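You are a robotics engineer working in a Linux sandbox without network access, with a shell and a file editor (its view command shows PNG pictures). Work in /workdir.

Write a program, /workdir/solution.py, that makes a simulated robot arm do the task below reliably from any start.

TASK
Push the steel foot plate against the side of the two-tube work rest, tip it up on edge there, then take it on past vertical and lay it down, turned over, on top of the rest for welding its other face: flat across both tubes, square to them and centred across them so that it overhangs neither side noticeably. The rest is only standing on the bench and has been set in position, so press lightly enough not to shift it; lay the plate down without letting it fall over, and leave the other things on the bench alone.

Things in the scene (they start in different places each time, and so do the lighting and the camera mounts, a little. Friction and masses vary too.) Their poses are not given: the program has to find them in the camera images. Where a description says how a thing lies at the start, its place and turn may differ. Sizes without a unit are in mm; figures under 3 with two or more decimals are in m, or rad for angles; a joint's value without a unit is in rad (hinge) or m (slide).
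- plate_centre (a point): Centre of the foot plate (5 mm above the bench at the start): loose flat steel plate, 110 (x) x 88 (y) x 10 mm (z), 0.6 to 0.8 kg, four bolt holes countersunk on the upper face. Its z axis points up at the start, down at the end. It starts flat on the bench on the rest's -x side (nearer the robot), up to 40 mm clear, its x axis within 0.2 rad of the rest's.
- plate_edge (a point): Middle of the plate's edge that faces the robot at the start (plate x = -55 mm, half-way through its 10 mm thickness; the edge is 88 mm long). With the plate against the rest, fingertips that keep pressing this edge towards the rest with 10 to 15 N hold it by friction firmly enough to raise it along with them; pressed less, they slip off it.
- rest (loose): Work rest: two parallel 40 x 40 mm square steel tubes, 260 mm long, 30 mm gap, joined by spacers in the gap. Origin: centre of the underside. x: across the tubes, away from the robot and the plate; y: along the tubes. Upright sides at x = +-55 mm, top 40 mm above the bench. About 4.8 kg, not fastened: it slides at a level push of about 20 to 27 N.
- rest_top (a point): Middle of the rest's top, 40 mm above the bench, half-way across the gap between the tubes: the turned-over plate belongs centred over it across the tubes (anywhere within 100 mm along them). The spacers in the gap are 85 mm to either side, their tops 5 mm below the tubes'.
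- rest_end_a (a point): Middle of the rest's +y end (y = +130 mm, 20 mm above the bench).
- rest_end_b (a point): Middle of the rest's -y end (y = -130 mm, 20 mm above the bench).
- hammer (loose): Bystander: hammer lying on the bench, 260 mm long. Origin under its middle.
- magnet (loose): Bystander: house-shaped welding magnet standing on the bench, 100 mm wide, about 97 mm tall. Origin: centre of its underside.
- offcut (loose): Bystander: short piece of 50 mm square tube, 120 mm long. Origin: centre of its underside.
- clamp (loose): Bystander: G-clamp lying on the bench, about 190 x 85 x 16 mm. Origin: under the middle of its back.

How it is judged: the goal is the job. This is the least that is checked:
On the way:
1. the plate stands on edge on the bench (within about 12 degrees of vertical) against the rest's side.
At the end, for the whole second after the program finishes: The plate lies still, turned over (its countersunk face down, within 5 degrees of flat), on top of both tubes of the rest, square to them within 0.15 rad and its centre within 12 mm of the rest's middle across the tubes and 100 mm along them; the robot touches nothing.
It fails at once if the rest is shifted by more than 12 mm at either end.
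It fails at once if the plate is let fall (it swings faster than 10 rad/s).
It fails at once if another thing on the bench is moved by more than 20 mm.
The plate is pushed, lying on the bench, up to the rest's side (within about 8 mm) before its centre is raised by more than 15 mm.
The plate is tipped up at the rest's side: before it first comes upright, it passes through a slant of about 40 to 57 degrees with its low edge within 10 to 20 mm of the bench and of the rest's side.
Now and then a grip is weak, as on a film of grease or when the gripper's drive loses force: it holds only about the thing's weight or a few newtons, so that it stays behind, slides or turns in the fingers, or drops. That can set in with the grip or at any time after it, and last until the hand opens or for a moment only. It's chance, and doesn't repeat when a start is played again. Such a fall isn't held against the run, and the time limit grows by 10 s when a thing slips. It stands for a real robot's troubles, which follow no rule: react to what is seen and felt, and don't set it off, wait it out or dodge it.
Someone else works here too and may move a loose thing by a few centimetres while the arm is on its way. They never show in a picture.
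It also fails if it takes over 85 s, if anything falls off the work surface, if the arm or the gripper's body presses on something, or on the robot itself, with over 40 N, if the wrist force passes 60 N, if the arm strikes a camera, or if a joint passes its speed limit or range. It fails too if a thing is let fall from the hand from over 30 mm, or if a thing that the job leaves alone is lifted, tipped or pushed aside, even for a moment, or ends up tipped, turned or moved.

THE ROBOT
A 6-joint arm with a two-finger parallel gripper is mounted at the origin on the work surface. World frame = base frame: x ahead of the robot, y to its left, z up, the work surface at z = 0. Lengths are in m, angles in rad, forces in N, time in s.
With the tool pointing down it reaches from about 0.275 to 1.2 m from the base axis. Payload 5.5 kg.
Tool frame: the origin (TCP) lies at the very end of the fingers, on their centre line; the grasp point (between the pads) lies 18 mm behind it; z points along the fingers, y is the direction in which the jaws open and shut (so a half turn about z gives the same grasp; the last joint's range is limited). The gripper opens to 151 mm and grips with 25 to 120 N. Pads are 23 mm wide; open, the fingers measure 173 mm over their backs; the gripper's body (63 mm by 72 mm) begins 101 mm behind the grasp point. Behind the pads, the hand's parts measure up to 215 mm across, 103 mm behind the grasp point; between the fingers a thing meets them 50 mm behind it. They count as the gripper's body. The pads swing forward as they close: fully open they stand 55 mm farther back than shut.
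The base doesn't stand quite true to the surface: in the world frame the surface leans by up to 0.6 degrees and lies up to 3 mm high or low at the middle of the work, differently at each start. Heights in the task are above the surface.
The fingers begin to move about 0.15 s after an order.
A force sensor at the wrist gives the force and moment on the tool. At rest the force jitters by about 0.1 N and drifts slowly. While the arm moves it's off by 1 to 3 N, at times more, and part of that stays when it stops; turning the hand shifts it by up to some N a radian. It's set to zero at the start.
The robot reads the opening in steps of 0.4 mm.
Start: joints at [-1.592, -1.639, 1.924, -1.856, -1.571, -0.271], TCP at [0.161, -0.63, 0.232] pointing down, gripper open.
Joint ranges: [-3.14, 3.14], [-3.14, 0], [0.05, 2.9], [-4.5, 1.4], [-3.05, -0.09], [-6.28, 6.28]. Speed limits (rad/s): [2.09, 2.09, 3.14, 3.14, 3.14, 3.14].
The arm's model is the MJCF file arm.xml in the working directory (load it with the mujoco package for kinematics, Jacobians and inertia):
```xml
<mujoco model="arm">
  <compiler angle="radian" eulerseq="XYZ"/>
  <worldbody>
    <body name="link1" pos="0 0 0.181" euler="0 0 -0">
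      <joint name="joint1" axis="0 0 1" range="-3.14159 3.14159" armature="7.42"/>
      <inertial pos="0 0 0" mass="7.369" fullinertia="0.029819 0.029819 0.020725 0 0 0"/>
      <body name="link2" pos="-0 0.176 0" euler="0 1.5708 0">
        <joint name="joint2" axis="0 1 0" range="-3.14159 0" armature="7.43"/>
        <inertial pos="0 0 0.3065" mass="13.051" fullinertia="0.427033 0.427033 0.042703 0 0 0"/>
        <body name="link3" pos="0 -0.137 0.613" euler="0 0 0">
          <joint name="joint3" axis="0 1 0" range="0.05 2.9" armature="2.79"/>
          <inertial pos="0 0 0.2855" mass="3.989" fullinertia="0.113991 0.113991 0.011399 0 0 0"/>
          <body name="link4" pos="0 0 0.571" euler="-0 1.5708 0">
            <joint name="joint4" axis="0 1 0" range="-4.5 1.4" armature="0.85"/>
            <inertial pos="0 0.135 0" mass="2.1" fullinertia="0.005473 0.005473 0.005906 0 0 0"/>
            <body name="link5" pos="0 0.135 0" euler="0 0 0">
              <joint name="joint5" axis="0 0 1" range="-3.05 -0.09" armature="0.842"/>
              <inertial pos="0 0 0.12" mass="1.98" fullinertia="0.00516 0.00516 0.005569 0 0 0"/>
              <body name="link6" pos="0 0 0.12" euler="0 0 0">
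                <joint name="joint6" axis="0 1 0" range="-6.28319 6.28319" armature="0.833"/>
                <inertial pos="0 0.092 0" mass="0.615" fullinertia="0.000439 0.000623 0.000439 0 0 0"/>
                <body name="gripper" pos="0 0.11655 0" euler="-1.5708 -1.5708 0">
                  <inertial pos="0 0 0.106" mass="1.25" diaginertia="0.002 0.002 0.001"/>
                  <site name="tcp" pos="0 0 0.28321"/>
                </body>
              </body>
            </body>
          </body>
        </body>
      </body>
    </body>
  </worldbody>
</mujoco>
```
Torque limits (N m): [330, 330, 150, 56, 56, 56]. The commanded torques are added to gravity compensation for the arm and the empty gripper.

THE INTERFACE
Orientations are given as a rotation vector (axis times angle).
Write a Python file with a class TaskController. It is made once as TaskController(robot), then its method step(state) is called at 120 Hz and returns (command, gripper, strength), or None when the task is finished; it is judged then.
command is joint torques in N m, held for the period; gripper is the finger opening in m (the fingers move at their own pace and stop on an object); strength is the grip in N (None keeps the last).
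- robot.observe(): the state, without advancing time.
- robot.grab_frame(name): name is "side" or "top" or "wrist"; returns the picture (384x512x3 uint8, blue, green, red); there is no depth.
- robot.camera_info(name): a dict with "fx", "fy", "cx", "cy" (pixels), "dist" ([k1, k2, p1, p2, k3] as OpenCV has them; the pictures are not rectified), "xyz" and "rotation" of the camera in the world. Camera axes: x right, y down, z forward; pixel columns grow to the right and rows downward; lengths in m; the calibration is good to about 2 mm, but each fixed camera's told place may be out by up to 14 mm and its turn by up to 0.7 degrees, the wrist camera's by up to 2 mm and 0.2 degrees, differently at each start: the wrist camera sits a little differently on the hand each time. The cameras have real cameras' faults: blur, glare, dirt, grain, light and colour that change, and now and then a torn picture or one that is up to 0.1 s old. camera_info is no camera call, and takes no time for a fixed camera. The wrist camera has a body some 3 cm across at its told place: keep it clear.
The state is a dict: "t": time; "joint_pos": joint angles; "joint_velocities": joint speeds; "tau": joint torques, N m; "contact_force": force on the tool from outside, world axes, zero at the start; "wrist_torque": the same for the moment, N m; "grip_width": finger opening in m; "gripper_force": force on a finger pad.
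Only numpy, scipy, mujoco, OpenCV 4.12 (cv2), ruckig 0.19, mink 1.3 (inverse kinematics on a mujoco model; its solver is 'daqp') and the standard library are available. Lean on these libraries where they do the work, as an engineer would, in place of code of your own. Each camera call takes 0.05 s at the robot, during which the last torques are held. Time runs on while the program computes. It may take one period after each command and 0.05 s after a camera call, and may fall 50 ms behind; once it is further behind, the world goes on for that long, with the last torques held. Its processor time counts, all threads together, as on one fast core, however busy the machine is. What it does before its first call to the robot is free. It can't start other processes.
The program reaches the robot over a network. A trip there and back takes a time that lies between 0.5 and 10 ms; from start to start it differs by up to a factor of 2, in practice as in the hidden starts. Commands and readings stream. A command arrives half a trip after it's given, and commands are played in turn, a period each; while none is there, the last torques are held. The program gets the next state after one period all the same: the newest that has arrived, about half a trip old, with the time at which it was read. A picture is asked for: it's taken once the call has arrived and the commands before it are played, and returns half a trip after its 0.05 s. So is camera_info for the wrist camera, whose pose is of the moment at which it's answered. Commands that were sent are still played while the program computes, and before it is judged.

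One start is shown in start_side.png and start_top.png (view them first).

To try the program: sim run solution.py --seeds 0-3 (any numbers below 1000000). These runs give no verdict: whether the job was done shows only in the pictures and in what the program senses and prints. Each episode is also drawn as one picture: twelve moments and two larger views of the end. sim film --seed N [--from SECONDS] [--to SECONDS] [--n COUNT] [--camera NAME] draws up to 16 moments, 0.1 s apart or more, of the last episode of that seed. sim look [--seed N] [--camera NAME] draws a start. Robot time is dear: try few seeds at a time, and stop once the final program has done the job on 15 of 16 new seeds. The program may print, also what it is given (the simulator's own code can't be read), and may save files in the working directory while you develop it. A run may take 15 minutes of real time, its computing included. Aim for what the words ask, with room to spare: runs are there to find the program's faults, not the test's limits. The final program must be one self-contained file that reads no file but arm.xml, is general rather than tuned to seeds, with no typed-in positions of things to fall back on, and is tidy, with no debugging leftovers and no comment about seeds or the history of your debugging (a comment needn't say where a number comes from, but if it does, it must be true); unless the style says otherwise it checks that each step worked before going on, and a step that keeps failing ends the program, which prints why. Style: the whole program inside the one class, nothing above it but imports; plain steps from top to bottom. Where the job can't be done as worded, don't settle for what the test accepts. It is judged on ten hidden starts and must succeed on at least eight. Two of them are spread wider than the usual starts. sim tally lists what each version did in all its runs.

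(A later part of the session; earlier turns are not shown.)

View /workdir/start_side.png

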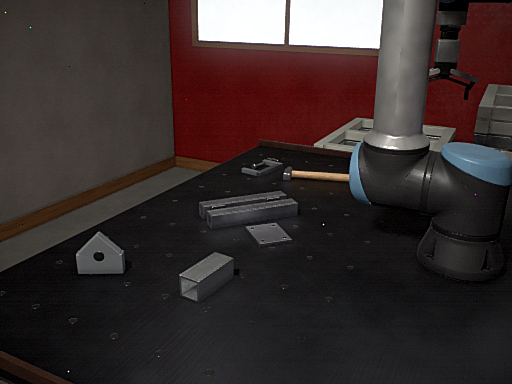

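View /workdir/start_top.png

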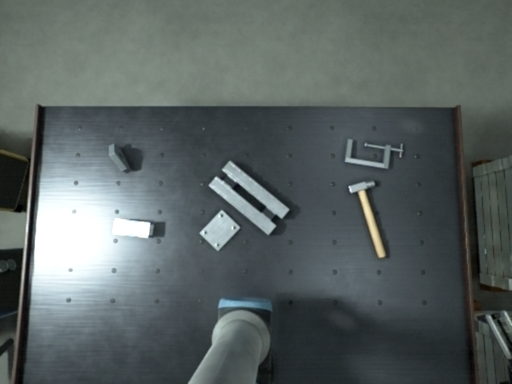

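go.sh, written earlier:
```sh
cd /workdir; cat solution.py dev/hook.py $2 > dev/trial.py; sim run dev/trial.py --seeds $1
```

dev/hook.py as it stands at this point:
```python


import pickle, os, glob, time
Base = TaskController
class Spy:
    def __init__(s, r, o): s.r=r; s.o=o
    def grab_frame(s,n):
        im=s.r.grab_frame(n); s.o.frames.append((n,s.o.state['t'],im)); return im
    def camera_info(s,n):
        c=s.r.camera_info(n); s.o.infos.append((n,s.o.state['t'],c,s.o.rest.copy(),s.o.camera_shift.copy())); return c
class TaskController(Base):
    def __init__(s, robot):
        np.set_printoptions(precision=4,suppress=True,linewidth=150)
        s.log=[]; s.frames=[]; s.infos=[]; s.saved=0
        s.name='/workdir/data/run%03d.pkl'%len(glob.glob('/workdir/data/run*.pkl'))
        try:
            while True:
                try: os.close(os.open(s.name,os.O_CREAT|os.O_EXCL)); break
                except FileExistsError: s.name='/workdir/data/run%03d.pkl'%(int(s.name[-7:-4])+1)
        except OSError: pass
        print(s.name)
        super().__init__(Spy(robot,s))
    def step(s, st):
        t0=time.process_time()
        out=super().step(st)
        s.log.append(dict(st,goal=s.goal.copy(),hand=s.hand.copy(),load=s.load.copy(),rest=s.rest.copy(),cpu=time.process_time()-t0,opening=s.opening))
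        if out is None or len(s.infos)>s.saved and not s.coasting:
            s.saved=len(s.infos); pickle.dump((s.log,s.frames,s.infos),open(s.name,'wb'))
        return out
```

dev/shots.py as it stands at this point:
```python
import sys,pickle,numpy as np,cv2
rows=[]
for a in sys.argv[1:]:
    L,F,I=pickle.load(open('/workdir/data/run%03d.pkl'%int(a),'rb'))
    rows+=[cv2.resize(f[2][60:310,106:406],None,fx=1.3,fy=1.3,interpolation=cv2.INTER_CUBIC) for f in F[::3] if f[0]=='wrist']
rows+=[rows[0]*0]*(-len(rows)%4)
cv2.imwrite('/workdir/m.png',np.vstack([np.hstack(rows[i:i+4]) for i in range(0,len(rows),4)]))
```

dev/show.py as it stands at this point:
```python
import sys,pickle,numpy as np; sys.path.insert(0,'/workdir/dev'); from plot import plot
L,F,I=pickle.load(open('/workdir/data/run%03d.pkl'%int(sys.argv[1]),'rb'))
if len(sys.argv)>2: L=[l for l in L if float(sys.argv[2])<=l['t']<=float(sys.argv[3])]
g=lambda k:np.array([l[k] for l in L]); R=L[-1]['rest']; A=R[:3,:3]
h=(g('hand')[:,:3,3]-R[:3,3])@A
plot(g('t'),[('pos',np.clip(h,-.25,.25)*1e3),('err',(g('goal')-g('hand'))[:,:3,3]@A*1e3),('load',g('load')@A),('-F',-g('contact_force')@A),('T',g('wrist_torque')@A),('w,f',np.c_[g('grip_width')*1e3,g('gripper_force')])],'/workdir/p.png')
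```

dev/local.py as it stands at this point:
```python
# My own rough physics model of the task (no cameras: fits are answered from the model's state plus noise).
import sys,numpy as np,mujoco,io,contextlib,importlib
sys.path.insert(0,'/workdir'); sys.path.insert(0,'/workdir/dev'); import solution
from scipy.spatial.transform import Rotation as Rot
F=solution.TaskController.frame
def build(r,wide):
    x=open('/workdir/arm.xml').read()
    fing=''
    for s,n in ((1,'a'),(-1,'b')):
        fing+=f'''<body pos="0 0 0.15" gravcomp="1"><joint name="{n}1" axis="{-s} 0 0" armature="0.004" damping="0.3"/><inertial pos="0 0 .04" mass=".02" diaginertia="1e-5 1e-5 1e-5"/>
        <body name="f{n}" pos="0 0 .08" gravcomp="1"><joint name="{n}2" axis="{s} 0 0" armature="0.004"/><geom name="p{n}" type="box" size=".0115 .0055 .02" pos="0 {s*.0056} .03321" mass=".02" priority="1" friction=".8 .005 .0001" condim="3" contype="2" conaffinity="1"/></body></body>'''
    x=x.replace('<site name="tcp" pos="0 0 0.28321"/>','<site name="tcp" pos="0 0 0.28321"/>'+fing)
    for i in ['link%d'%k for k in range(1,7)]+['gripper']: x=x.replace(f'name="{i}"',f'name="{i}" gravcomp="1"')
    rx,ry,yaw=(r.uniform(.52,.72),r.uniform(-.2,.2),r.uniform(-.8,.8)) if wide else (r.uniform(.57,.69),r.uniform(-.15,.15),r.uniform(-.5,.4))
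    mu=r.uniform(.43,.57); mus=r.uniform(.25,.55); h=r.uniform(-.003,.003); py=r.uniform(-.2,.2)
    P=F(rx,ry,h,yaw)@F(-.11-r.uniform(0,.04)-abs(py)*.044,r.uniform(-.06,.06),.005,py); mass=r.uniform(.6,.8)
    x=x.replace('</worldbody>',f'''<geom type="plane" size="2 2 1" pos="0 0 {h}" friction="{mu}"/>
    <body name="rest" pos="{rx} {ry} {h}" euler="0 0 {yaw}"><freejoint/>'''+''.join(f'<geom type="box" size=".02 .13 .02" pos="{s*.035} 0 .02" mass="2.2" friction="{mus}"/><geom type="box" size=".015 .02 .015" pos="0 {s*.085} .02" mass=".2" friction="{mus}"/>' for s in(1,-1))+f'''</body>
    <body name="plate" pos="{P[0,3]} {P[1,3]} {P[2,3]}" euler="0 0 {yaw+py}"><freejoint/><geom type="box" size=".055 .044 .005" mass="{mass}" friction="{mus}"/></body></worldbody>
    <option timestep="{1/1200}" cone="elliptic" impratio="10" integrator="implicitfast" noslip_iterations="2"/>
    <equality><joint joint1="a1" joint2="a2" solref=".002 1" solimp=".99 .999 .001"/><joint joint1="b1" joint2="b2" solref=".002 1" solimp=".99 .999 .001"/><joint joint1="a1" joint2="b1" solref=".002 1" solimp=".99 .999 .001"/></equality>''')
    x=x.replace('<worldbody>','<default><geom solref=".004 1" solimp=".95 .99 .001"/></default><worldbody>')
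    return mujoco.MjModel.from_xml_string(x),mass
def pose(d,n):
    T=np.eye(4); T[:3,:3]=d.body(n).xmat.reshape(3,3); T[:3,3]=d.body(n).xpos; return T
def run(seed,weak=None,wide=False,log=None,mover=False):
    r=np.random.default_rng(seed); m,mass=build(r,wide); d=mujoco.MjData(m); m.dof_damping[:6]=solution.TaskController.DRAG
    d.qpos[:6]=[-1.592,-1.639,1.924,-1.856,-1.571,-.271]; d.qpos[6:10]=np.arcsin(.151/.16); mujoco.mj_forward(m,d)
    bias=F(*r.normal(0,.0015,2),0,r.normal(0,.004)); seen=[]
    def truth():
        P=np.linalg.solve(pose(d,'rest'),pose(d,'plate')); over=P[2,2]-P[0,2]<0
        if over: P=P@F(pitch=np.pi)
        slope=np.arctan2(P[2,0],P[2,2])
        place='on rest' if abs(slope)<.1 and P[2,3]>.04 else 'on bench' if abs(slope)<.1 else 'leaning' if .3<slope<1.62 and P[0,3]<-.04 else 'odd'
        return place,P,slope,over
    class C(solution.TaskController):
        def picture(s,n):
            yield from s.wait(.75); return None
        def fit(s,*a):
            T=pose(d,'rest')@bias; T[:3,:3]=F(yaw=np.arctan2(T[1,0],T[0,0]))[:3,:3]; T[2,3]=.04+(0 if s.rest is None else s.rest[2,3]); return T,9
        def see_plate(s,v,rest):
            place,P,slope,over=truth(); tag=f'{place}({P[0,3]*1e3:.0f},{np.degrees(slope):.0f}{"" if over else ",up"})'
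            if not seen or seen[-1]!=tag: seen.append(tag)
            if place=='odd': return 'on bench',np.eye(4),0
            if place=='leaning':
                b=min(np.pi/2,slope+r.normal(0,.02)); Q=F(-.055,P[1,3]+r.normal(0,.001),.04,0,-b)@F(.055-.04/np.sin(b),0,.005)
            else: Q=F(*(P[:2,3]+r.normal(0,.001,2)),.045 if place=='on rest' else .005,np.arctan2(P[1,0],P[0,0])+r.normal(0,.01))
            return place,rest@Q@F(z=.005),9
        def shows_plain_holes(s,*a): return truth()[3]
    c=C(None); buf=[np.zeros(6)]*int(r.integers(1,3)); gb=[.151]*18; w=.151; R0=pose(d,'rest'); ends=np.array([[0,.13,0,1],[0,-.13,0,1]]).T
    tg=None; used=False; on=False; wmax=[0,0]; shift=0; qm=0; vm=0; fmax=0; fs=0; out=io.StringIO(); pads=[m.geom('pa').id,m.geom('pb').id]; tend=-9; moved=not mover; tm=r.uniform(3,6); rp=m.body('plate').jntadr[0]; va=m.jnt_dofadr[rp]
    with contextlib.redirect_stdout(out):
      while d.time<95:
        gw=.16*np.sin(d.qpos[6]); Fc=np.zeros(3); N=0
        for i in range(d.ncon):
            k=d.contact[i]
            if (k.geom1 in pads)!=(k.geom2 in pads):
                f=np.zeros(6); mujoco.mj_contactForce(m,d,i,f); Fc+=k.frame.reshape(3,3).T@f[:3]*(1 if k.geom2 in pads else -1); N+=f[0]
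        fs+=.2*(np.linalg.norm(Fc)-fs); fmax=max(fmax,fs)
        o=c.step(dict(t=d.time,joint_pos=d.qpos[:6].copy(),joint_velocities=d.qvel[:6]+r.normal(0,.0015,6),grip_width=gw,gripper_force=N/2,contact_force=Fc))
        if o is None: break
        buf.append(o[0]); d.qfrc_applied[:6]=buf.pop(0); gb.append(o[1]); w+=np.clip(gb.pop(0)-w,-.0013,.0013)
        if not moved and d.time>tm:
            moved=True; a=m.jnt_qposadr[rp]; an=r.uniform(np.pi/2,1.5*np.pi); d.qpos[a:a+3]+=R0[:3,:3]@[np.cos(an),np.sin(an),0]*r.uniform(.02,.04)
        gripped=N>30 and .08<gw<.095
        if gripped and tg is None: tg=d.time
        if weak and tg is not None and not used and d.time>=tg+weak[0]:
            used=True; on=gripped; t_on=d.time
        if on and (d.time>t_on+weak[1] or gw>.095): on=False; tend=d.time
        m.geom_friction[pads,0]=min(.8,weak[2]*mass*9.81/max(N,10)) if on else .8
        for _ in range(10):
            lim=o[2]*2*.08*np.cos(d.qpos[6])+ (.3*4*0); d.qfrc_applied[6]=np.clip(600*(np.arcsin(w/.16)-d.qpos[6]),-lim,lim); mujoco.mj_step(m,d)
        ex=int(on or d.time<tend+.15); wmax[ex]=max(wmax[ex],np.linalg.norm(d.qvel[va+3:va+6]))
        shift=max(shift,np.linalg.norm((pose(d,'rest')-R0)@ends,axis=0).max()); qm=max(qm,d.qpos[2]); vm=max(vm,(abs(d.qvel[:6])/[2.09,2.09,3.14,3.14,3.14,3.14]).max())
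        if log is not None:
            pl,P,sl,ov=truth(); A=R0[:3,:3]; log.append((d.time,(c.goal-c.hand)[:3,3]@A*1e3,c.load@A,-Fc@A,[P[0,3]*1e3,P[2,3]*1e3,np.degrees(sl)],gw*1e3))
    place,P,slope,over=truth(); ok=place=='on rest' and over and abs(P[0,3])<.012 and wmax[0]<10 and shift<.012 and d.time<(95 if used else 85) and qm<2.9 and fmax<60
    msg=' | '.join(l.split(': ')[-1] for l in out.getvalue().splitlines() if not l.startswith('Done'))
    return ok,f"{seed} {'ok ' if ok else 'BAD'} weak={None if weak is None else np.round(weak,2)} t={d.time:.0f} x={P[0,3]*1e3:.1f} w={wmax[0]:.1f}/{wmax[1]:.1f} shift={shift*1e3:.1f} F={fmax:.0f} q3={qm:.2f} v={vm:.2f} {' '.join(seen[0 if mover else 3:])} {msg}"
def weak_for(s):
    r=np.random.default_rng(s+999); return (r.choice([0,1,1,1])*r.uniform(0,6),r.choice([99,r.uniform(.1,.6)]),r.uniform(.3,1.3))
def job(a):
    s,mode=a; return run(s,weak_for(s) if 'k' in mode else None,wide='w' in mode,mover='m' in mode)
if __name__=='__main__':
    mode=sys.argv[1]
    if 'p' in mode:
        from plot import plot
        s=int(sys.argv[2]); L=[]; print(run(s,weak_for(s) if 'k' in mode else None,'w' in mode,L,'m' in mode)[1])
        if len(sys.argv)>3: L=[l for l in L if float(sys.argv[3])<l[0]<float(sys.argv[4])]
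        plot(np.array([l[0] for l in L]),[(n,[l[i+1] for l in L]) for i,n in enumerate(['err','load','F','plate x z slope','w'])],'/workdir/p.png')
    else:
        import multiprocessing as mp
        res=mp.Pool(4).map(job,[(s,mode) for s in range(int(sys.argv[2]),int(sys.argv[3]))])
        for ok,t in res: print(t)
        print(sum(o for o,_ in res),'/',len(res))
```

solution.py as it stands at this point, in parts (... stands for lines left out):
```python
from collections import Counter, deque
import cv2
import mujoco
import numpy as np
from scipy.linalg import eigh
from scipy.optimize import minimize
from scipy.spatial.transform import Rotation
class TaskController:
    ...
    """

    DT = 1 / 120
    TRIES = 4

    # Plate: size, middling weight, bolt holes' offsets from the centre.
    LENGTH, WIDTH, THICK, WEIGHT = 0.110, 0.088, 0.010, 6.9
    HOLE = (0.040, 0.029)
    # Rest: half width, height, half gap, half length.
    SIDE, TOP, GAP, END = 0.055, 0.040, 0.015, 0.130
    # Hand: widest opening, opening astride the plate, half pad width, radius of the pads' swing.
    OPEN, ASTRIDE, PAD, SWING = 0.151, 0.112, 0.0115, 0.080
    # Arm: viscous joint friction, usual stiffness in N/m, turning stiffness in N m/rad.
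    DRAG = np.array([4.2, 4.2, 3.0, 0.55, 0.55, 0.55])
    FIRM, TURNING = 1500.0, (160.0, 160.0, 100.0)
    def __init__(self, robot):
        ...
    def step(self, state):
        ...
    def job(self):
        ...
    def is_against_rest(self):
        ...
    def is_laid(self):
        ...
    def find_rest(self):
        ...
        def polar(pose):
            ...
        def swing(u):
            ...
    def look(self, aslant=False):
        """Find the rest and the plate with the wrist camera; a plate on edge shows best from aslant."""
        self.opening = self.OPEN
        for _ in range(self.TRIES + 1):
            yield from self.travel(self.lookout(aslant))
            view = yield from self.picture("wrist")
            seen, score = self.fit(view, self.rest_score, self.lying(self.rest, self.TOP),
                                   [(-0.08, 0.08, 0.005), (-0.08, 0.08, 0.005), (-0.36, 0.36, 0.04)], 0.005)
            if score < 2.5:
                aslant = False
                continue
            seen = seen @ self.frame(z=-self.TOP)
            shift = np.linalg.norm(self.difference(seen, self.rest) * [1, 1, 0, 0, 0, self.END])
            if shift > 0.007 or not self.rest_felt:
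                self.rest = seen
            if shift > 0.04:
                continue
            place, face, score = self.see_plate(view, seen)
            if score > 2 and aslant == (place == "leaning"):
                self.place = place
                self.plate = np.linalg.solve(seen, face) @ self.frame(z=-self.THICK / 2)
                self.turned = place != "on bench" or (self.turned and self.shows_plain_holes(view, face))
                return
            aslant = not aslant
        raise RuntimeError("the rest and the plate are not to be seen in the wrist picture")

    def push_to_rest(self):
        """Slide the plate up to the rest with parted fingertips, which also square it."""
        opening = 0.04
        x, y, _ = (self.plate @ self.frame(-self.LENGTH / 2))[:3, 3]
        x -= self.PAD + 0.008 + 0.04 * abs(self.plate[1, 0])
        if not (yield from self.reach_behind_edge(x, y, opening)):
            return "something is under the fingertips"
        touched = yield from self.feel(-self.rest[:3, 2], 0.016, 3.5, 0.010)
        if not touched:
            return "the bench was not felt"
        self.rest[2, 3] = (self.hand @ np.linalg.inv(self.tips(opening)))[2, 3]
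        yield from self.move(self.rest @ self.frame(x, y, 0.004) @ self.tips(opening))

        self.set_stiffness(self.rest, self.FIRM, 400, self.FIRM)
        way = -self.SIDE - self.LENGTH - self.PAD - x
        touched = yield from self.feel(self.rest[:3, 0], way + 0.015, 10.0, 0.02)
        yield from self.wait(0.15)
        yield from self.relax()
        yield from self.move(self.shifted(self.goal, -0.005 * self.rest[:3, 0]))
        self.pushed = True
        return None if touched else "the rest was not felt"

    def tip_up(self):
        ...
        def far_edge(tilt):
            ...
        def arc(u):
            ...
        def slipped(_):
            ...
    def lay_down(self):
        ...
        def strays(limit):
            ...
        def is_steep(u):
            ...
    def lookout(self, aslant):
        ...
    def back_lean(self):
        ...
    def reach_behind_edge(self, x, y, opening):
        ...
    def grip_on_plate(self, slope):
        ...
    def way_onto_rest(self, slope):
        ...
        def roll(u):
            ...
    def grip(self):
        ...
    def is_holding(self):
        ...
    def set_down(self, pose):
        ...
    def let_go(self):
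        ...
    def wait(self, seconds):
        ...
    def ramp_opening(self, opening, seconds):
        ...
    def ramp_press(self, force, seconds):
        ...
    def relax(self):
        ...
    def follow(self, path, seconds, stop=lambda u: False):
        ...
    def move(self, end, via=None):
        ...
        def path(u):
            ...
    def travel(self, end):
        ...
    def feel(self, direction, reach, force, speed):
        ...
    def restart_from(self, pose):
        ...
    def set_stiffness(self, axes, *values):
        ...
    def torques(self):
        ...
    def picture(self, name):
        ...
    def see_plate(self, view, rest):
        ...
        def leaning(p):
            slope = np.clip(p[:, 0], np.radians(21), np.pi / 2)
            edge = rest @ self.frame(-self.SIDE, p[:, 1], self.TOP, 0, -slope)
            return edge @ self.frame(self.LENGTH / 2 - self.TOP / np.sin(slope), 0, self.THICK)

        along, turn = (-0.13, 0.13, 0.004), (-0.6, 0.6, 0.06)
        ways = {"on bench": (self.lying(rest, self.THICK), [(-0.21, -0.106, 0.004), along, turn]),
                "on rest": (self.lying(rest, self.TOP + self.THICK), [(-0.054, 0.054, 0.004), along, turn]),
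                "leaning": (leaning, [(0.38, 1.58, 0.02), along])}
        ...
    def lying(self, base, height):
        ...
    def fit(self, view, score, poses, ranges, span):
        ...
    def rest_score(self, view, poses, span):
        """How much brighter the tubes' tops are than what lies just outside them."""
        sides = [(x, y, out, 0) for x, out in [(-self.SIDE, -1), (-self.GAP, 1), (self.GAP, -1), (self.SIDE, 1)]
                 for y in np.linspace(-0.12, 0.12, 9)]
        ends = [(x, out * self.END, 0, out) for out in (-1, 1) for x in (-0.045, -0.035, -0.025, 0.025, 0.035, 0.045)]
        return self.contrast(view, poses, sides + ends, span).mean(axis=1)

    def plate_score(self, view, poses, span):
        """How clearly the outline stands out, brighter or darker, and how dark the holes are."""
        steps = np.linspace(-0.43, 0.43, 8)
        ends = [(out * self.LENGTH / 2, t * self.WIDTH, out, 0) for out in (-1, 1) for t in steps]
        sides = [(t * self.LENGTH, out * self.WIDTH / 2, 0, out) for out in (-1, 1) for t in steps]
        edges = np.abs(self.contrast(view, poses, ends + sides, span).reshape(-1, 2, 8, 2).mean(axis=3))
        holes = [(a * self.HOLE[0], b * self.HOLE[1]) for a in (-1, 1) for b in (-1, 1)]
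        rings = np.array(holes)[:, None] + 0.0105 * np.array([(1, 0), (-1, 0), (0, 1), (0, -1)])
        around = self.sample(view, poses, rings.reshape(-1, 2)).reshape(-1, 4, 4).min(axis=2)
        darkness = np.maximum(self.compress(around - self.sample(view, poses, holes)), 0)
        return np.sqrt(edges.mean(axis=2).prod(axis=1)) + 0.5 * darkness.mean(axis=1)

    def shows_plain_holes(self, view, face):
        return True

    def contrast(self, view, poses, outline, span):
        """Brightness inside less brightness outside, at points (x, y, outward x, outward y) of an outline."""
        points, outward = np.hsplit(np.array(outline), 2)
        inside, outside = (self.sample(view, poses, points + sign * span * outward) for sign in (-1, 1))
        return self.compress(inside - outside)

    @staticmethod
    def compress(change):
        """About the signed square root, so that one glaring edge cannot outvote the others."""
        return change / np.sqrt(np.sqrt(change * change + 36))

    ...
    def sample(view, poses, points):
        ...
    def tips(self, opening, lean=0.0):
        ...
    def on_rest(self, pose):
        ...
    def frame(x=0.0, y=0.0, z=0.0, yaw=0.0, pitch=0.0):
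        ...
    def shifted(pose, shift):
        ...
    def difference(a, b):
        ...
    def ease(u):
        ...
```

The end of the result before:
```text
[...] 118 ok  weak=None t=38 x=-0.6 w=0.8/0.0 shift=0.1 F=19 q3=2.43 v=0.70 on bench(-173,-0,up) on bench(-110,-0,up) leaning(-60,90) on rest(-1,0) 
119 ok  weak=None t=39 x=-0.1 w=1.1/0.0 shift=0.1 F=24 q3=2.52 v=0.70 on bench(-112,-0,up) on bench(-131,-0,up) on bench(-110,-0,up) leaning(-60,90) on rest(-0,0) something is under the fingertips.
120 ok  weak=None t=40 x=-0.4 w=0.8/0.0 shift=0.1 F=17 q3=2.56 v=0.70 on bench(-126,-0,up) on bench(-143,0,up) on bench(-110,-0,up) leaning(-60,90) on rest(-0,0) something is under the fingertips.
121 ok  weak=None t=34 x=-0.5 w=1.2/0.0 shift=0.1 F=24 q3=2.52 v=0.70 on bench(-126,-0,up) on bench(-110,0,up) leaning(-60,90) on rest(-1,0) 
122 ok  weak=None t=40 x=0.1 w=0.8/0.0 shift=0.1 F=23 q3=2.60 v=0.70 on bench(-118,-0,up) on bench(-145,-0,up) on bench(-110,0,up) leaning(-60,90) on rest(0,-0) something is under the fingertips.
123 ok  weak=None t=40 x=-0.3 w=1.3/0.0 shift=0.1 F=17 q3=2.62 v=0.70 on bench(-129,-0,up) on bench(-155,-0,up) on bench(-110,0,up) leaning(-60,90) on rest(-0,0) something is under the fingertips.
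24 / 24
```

```bash
cd /workdir; sed -i 's/self.set_stiffness(self.rest, self.FIRM, 400, self.FIRM)/self.set_stiffness(self.rest, self.FIRM, 150, self.FIRM)/' solution.py
cat >> dev/hook.py <<'E'
    def fit(s,view,score,poses,ranges,span):
        T,v=super().fit(view,score,poses,ranges,span)
        P=T if s.rest is None else np.linalg.solve(s.rest,T)
        s.notes=getattr(s,'notes',[])+['(%.0f %.0f y%.2f s%.0f: %.1f)'%(P[0,3]*1e3,P[1,3]*1e3,np.arctan2(-P[0,1],P[1,1]),np.degrees(np.arctan2(P[2,0],P[2,2])),v)]
        return T,v
    def see_plate(s,*a):
        r=super().see_plate(*a); print('%.1f'%s.state['t'],r[0],' '.join(s.notes)); s.notes=[]; return r
E
sed -i 's/s.o.rest.copy(),s.o.camera_shift.copy()/None if s.o.rest is None else s.o.rest.copy()/; s/rest=s.rest.copy()/rest=None if s.rest is None else s.rest.copy()/; s/goal=s.goal.copy()/goal=s.trail[1].copy()/' dev/hook.py
bash dev/go.sh 2-5
```

```text
seed 2: ran (35.46 s, 1.0 s of it while the program computed)
  peaks (forces smoothed over 0.04 s; joint_speed as a share of its limit): {'wrist_N': 17.56, 'joint_speed': 0.69}
  printed:
    /workdir/data/run002.pkl
    3.6 on bench (635 1 y0.08 s0: 9.1) (-14 -3 y-0.00 s0: 8.4) (-133 22 y-0.17 s0: 12.3) (-4 84 y-0.00 s0: 5.2) (-110 19 y-0.00 s21: 4.4)
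    11.7 on bench (0 0 y-0.00 s0: 8.1) (-109 25 y0.00 s0: 9.3) (-4 -85 y0.01 s0: 5.2) (-111 24 y-0.00 s21: 9.2)
    22.9 leaning (-0 -1 y0.00 s0: 5.7) (-146 100 y-0.51 s0: 1.6) (-10 -80 y0.01 s0: 5.6) (-65 24 y0.00 s90: 6.4)
    33.7 on rest (2 -0 y0.00 s0: 6.9) (-102 119 y-0.06 s0: 2.4) (1 1 y-0.02 s0: 10.7) (-70 81 y0.00 s36: 3.3)
    Done: the plate lies -1.2 mm from the rest's middle, -0.017 rad from square.
seed 3: ran (36.44 s, 0.97 s of it while the program computed)
  peaks (forces smoothed over 0.04 s; joint_speed as a share of its limit): {'wrist_N': 15.12, 'joint_speed': 0.69}
  printed:
    /workdir/data/run004.pkl
    3.8 on bench (660 -122 y-0.32 s0: 9.8) (-7 6 y0.00 s0: 8.6) (-145 -7 y-0.14 s0: 13.8) (-4 -83 y0.00 s0: 5.2) (-109 -10 y-0.00 s21: 4.5)
    12.9 on bench (1 0 y-0.00 s0: 8.2) (-111 -2 y0.00 s0: 11.1) (-4 -84 y0.01 s0: 5.2) (-111 -2 y-0.00 s21: 9.3)
    24.0 leaning (-1 1 y0.00 s0: 5.3) (-108 -66 y-0.45 s0: 1.8) (-11 -81 y0.01 s0: 4.7) (-66 -2 y0.00 s90: 6.9)
    34.7 on rest (1 -0 y0.00 s0: 6.6) (-108 127 y0.48 s0: 1.7) (2 -1 y-0.00 s0: 11.5) (-70 -85 y0.00 s36: 3.0)
    Done: the plate lies +0.7 mm from the rest's middle, -0.004 rad from square.
seed 4: ran (35.6 s, 1.02 s of it while the program computed)
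  peaks (forces smoothed over 0.04 s; joint_speed as a share of its limit): {'wrist_N': 14.14, 'joint_speed': 0.69}
  printed:
    /workdir/data/run003.pkl
    3.9 on bench (602 -66 y-0.36 s0: 9.2) (9 -0 y0.01 s0: 8.8) (-134 -12 y-0.13 s0: 13.4) (-4 -84 y0.00 s0: 5.5) (-110 -13 y-0.00 s21: 5.1)
    11.6 on bench (-1 0 y-0.00 s0: 8.9) (-110 -7 y-0.01 s0: 11.5) (-4 -83 y0.01 s0: 5.5) (-111 -7 y-0.00 s21: 10.2)
    23.0 leaning (-4 0 y0.01 s0: 5.9) (-109 -81 y-0.05 s0: 1.9) (-14 79 y-0.03 s0: 5.3) (-69 -7 y0.01 s90: 6.8)
    33.8 on rest (-1 -0 y0.00 s0: 7.7) (-104 91 y0.03 s0: 2.0) (-3 -1 y0.00 s0: 12.0) (-61 -84 y0.00 s67: 2.9)
    Done: the plate lies -1.4 mm from the rest's middle, +0.002 rad from square.
seed 5: ran (22.31 s, 1.3 s of it while the program computed)
  peaks (forces smoothed over 0.04 s; joint_speed as a share of its limit): {'wrist_N': 13.31, 'joint_speed': 0.69}
  printed:
    /workdir/data/run005.pkl
    4.0 on bench (623 -21 y-0.41 s0: 9.9) (-2 1 y0.01 s0: 8.4) (-146 -13 y-0.18 s0: 11.4) (-4 -84 y0.01 s0: 5.2) (-109 -17 y-0.00 s21: 4.2)
    12.9 leaning (0 -0 y-0.00 s0: 8.2) (-109 -6 y0.01 s0: 8.5) (-4 -84 y0.01 s0: 5.1) (-111 -7 y-0.00 s21: 8.7)
    14.8 on bench (-2 -0 y-0.00 s0: 6.4) (-107 -7 y0.00 s0: 6.0) (-9 78 y-0.01 s0: 4.2) (-87 -7 y-0.00 s28: 4.4)
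    16.7 leaning (2 0 y0.00 s0: 8.2) (-109 -6 y0.01 s0: 8.4) (-4 -84 y0.00 s0: 5.1) (-111 -6 y-0.00 s21: 8.6)
    18.6 on bench (-2 -0 y-0.00 s0: 6.4) (-107 -7 y0.00 s0: 6.0) (-10 78 y0.01 s0: 4.3) (-87 -8 y-0.00 s28: 4.4)
    20.6 leaning (2 0 y0.00 s0: 8.2) (-109 -6 y0.01 s0: 8.5) (-4 -84 y0.02 s0: 5.1) (-111 -7 y-0.00 s21: 8.6)
    Stopped: the rest and the plate are not to be seen in the wrist picture.
seed 2 drawn, picture: /workdir/pics/film_7_2.png
seed 3 drawn, picture: /workdir/pics/film_7_3.png
seed 4 drawn, picture: /workdir/pics/film_7_4.png
seed 5 drawn, picture: /workdir/pics/film_7_5.png
4 run
```

```bash
cd /workdir; sed -i 's/f\[2\]\[60:310,106:406\]/f[2][40:290,106:406]/' dev/shots.py; python dev/shots.py 2 4 3 5; python dev/show.py 2
```

View /workdir/m.png

View /workdir/p.png

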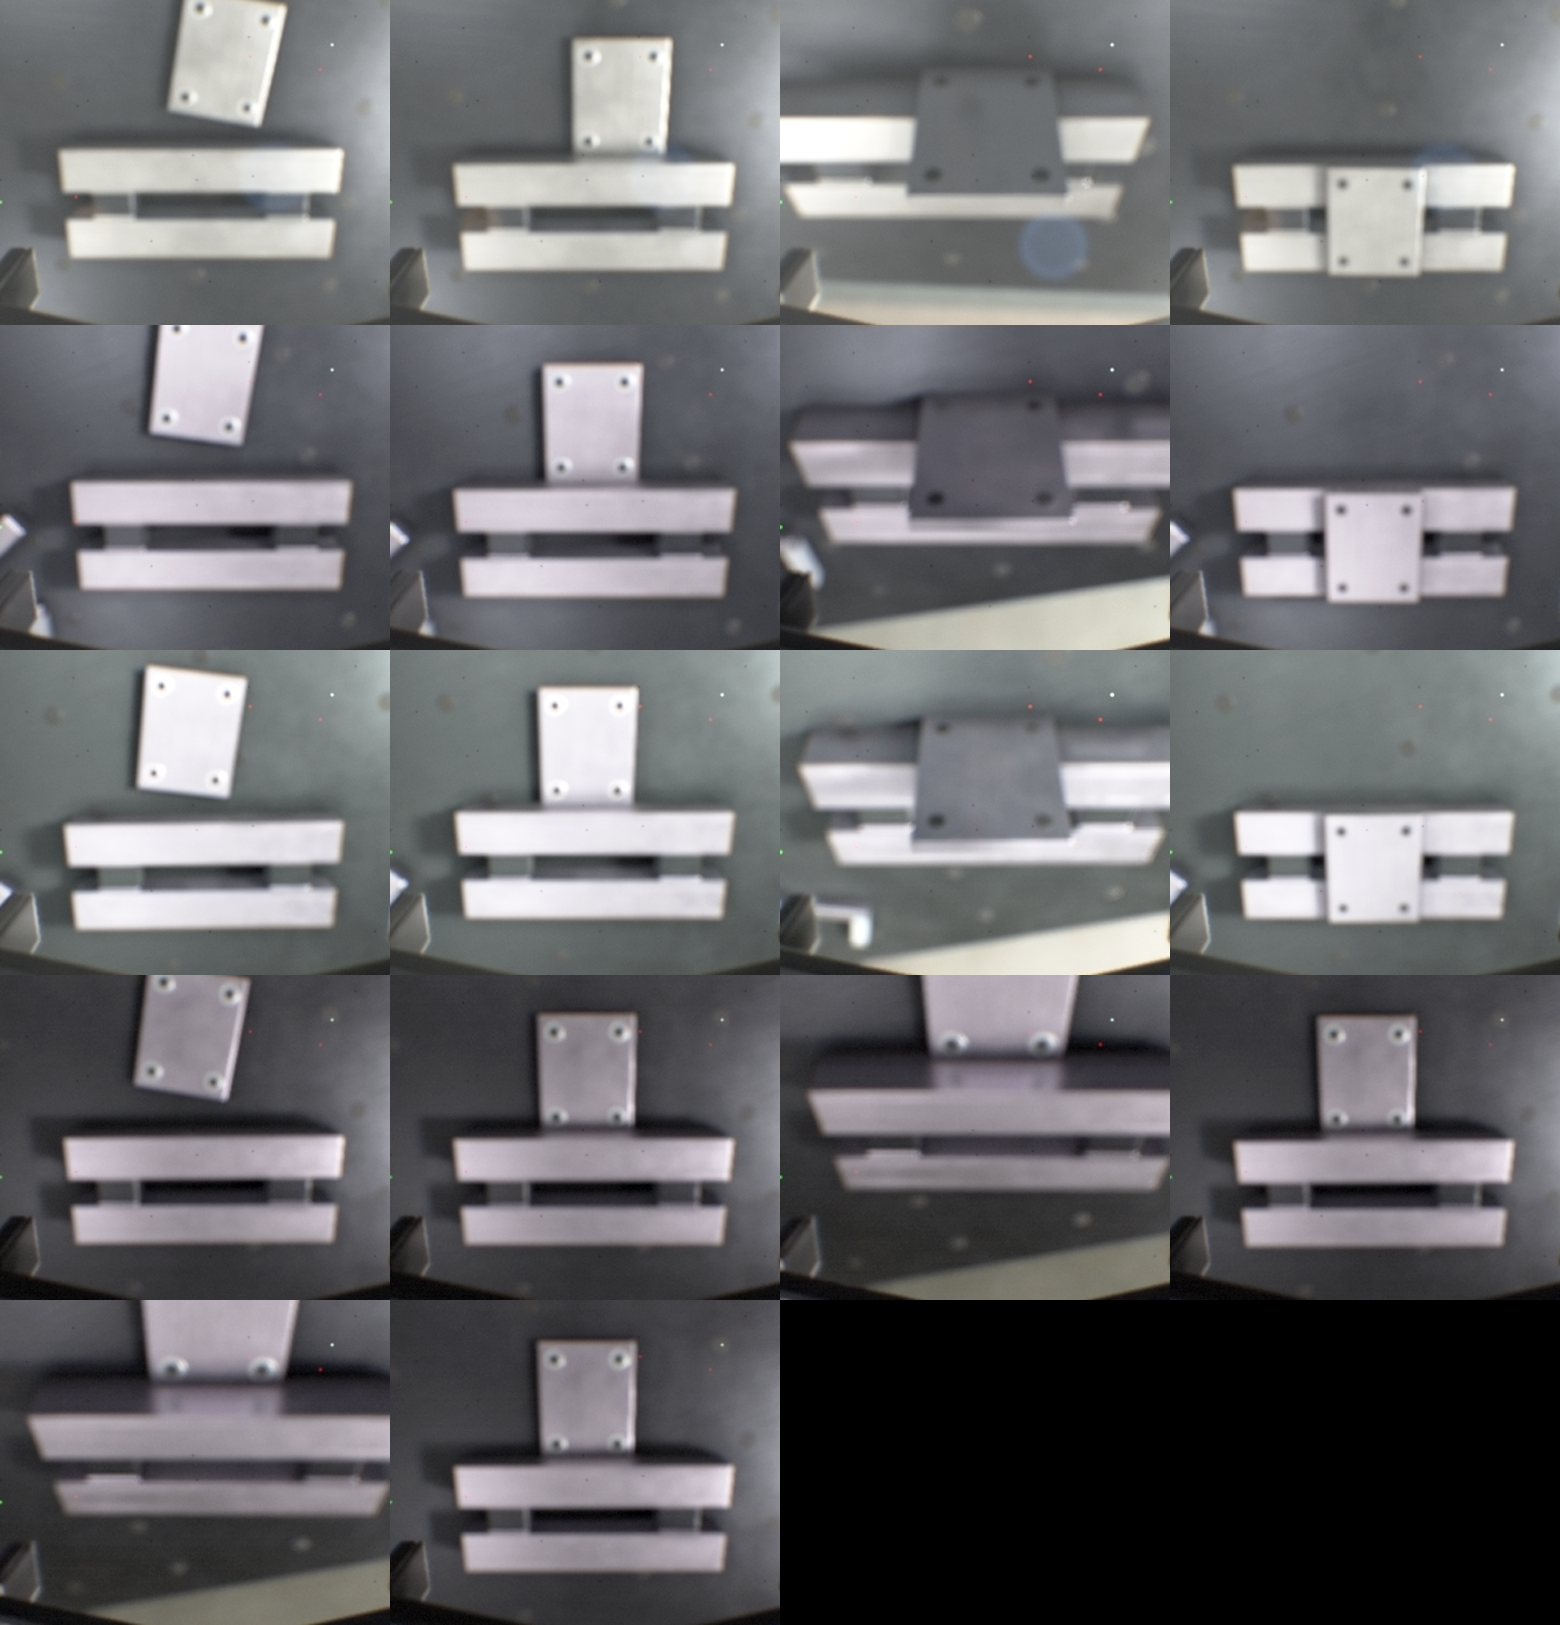

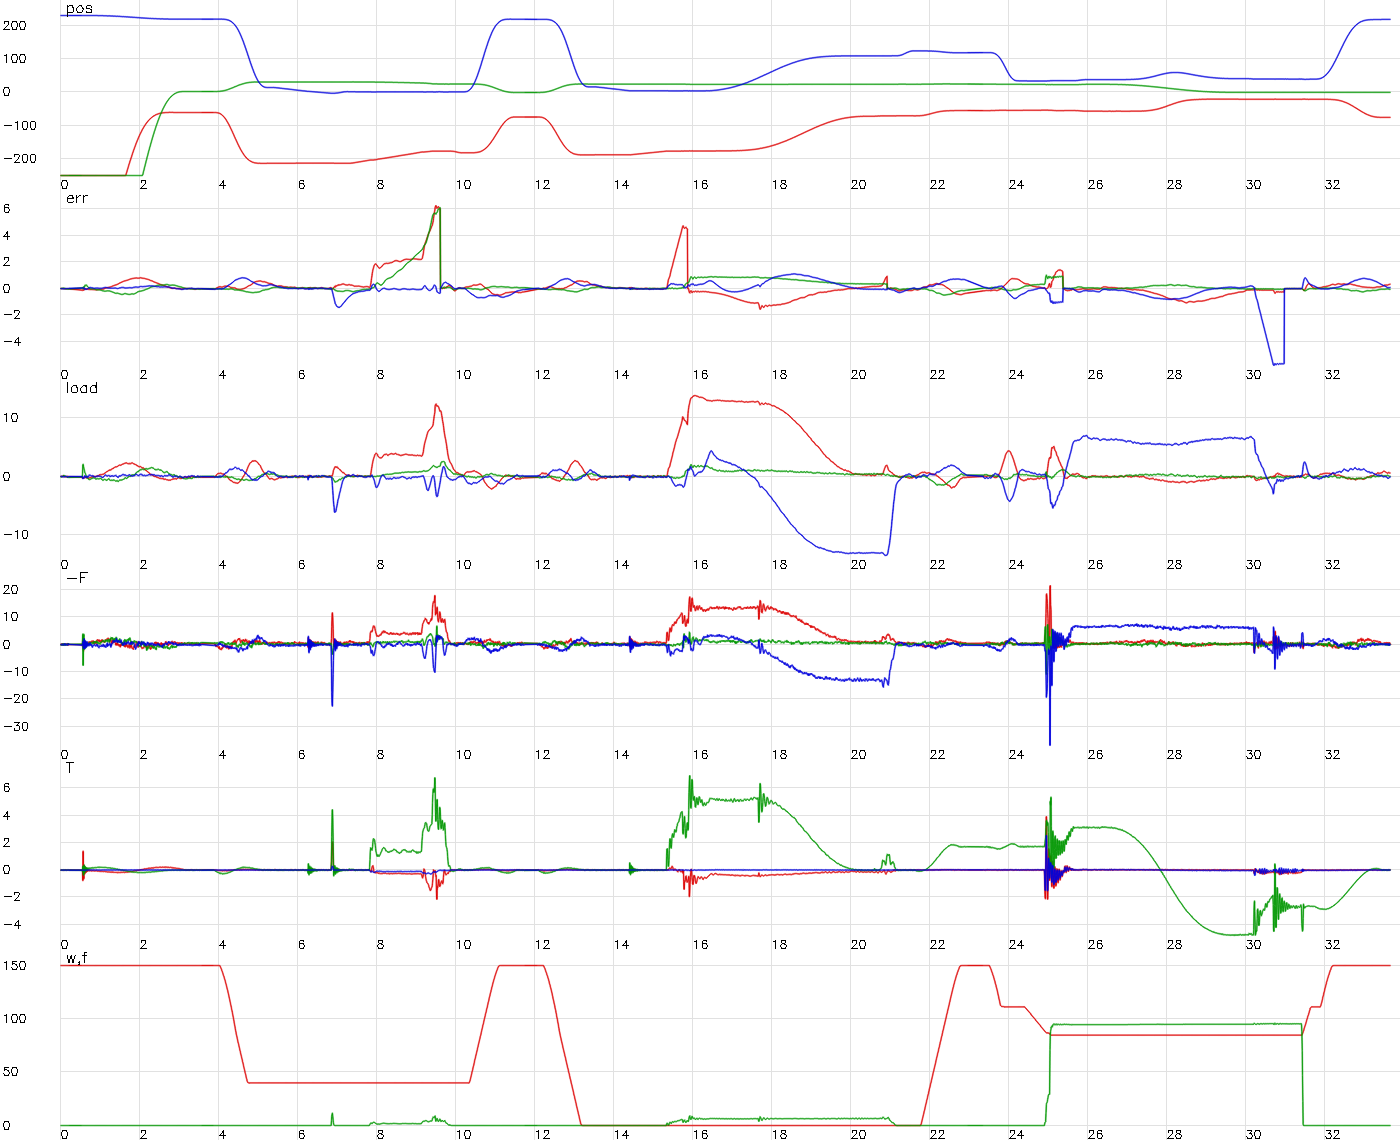

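```bash
cd /workdir; python - <<'E'
s=open('solution.py').read()
a=s.index("    def plate_score"); b=s.index("    def contrast")
s=s[:a]+'''    def plate_score(self, view, poses, span):
        """High only if the outline stands out, brighter or darker, and the holes are dark too."""
        steps = np.linspace(-0.43, 0.43, 8)
        ends = [(out * self.LENGTH / 2, t * self.WIDTH, out, 0) for out in (-1, 1) for t in steps]
        sides = [(t * self.LENGTH, out * self.WIDTH / 2, 0, out) for out in (-1, 1) for t in steps]
        edges = np.abs(self.contrast(view, poses, ends + sides, span).reshape(-1, 16, 2).mean(axis=2))
        darkness = self.around_holes(view, poses, 0.0105, 4).min(axis=2) - self.sample(view, poses, self.HOLES)
        return np.sqrt(edges.mean(axis=1) * np.maximum(self.compress(darkness), 0).mean(axis=1))

    def shows_countersinks(self, view, face):
        """A countersink catches the light on part of its cone; the rim of a plain hole does not."""
        cone, flat = (self.around_holes(view, face[None], radius, 12)[0] for radius in (0.007, 0.012))
        self.glint = np.median(cone.max(axis=1) - np.median(flat, axis=1))
        return self.glint > 4

    def around_holes(self, view, poses, radius, count):
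        angles = np.arange(count) * 2 * np.pi / count
        points = self.HOLES[:, None] + radius * np.c_[np.cos(angles), np.sin(angles)]
        return self.sample(view, poses, points.reshape(-1, 2)).reshape(-1, 4, count)

'''+s[b:]
s=s.replace("HOLE = (0.040, 0.029)","HOLES = np.array([(-1, -1), (-1, 1), (1, -1), (1, 1)]) * [0.040, 0.029]")
s=s.replace("np.radians(21), np.pi / 2)","np.radians(28), np.pi / 2)").replace("(0.38, 1.58, 0.02)","(0.5, 1.58, 0.02)")
s=s.replace("self.turned and self.shows_plain_holes(view, face)","self.turned and not self.shows_countersinks(view, face)")
open('solution.py','w').write(s)
E
sed -i 's/def shows_plain_holes(s,\*a): return truth()\[3\]/def shows_countersinks(s,*a): return not truth()[3]/' dev/local.py
cat > dev/vis.py <<'E'
import sys,pickle,numpy as np,cv2; sys.path.insert(0,'/workdir'); import solution
tiles=[]
class C(solution.TaskController):
    def fit(s,*a):
        T,v=super().fit(*a); P=np.linalg.solve(s.rest,T)
        s.notes.append('(%4.0f %4.0f y%5.2f s%2.0f: %4.1f)'%(P[0,3]*1e3,P[1,3]*1e3,np.arctan2(-P[0,1],P[1,1]),abs(np.degrees(np.arctan2(P[2,0],P[2,2]))),v)); return T,v
def views(n):
    L,F,I=pickle.load(open('/workdir/data/run%03d.pkl'%n,'rb'))
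    for k,i in enumerate(I):
        if i[0]!='wrist': continue
        fr=iter(F[3*k:3*k+3])
        class R:
            def grab_frame(s,n): return next(fr)[2]
            def camera_info(s,n): return i[2]
        c=C(R()); c.rest=i[3]; c.notes=[]; g=c.picture('wrist')
        try:
            while True: next(g)
        except StopIteration as e: yield c,e.value,i[1]
if __name__=='__main__':
  for n in map(int,sys.argv[1:]):
    for c,v,t in views(n):
        seen,sc=c.fit(v,c.rest_score,c.lying(c.rest,c.TOP),[(-0.08,0.08,0.005),(-0.08,0.08,0.005),(-0.36,0.36,0.04)],0.005)
        c.rest=seen@c.frame(z=-c.TOP); pl,face,sc=c.see_plate(v,c.rest); c.shows_countersinks(v,face)
        print(n,'%4.1f %-8s'%(t,pl),*c.notes,'glint %.1f'%c.glint)
        im=cv2.cvtColor(np.uint8(v[0]),cv2.COLOR_GRAY2BGR); pr=lambda P:(lambda q:(q[:2]/q[2]).T)(v[1]@face@np.c_[P,np.zeros(len(P)),np.ones(len(P))].T)
        for p in pr(np.array([(-1,-1),(-1,1),(1,1),(1,-1)])*[.055,.044]): cv2.circle(im,tuple(np.int32(p.round())),1,(0,0,255),-1)
        for p in pr(c.HOLES): cv2.circle(im,tuple(np.int32(p.round())),0,(0,255,0),-1)
        im=im[20:290,116:396].copy(); cv2.putText(im,f'{n} {t:.0f} {pl}',(3,12),0,.45,(0,255,255)); tiles.append(im)
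  tiles+=[tiles[0]*0]*(-len(tiles)%6); cv2.imwrite('/workdir/m.png',np.vstack([np.hstack(tiles[i:i+6]) for i in range(0,len(tiles),6)]))
E
python dev/vis.py 0 2 3 4 5
```

```text
0  3.8 on bench (  11  -19 y-0.00 s 0:  7.6) (-141   -8 y-0.03 s 0:  7.4) ( -57   20 y 0.65 s 0:  2.4) ( -70   -9 y-0.00 s37:  3.5) glint 17.9
0 12.0 on bench (  -1   -0 y-0.00 s 0:  7.6) (-110   -6 y 0.00 s 0:  6.1) ( -42  -14 y-0.16 s 0:  2.5) ( -62   -7 y-0.00 s77:  1.8) glint 17.7
0 23.8 on rest  (   2    0 y 0.00 s 0:  7.2) (-111  115 y 0.65 s 0:  1.1) ( -49   85 y-0.14 s 0:  2.4) ( -67  -97 y-0.00 s40:  0.9) glint 1.3
0 36.0 on rest  (   1   -0 y 0.00 s 0:  6.4) (-111  115 y 0.64 s 0:  1.0) (  -1   -2 y-0.00 s 0:  7.4) ( -77   -2 y-0.00 s32:  2.2) glint -0.1
2  3.6 on bench ( -14   -3 y-0.00 s 0:  8.4) (-133   21 y-0.17 s 0:  8.2) ( -57  -16 y-0.67 s 0:  3.0) ( -69   15 y-0.00 s38:  2.6) glint 35.7
2 11.7 on bench (   0    0 y-0.00 s 0:  8.1) (-110   24 y-0.01 s 0:  6.0) ( -51   70 y 0.61 s 0:  2.2) ( -61   24 y-0.00 s74:  2.5) glint 34.2
2 22.9 leaning  (  -0   -1 y 0.00 s 0:  5.7) (-113   72 y-0.58 s 0:  1.0) (  31  -78 y 0.01 s 0:  2.2) ( -65   24 y-0.00 s90:  4.1) glint 0.7
2 33.7 on rest  (   2   -0 y 0.00 s 0:  6.9) (-106  118 y 0.31 s 0:  1.3) (  -1    1 y-0.02 s 0:  7.3) ( -77    1 y-0.00 s32:  2.2) glint -5.6
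3  3.9 on bench (   9   -0 y 0.01 s 0:  8.8) (-134  -12 y-0.13 s 0:  8.8) ( -51   -2 y 0.35 s 0:  2.4) ( -68  -17 y-0.00 s39:  2.7) glint 11.4
3 11.6 on bench (  -1    0 y-0.00 s 0:  8.9) (-110   -7 y-0.01 s 0:  7.7) ( -55   62 y 0.43 s 0:  2.7) ( -62   -7 y-0.00 s79:  2.9) glint 16.7
3 23.0 leaning  (  -4    0 y 0.01 s 0:  5.9) (-111  -54 y 0.61 s 0:  1.2) ( -49  -79 y 0.08 s 0:  2.6) ( -65   -6 y-0.00 s90:  4.4) glint 2.1
3 33.8 on rest  (  -1   -0 y 0.00 s 0:  7.7) (-105 -121 y-0.25 s 0:  1.3) (  -1   -0 y 0.00 s 0:  8.2) ( -77   -1 y-0.00 s32:  2.3) glint -4.6
4  3.8 on bench (  -7    6 y 0.00 s 0:  8.6) (-145   -7 y-0.14 s 0:  9.2) (  10   69 y 0.54 s 0:  2.1) ( -70  -13 y-0.00 s37:  2.9) glint 22.5
4 12.9 on bench (   1    0 y-0.00 s 0:  8.2) (-111   -2 y 0.00 s 0:  7.5) ( -48  -47 y-0.59 s 0:  2.5) ( -61   -2 y-0.00 s73:  3.0) glint 34.2
4 24.0 leaning  (  -1    1 y 0.00 s 0:  5.3) (-107  -67 y-0.46 s 0:  1.2) ( -53  -73 y 0.00 s 0:  2.3) ( -65   -3 y-0.00 s90:  4.4) glint 2.8
4 34.7 on rest  (   1   -0 y 0.00 s 0:  6.6) (-110  126 y 0.47 s 0:  1.0) (   1   -1 y-0.01 s 0:  7.9) ( -76   -1 y-0.00 s33:  2.4) glint -3.1
5  4.0 on bench (  -2    1 y 0.01 s 0:  8.4) (-146  -13 y-0.18 s 0:  7.4) ( -48   86 y-0.16 s 0:  2.4) ( -70  -20 y-0.00 s37:  2.5) glint 52.6
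5 12.9 on bench (   0   -0 y-0.00 s 0:  8.2) (-109   -7 y 0.01 s 0:  4.9) ( -49  -49 y-0.57 s 0:  2.3) ( -63  -91 y-0.00 s81:  1.2) glint 46.2
5 14.8 on bench (  -2   -0 y-0.00 s 0:  6.4) (-131    7 y 0.44 s 0:  3.1) ( -50   18 y 0.22 s 0:  2.2) ( -64   74 y-0.00 s44:  1.6) glint 21.3
5 16.7 on bench (   2    0 y 0.00 s 0:  8.2) (-109   -7 y 0.00 s 0:  4.8) ( -50  -50 y-0.57 s 0:  2.4) ( -61  -90 y-0.00 s72:  1.2) glint 50.6
5 18.6 on bench (  -2   -0 y-0.00 s 0:  6.4) (-131    7 y 0.45 s 0:  3.1) ( -54   77 y 0.03 s 0:  2.1) ( -64   74 y-0.00 s44:  1.6) glint 19.9
5 20.6 on bench (   2    0 y 0.00 s 0:  8.2) (-109   -7 y 0.01 s 0:  4.8) ( -22   61 y 0.55 s 0:  2.3) ( -62  -91 y-0.00 s79:  1.2) glint 49.8
```

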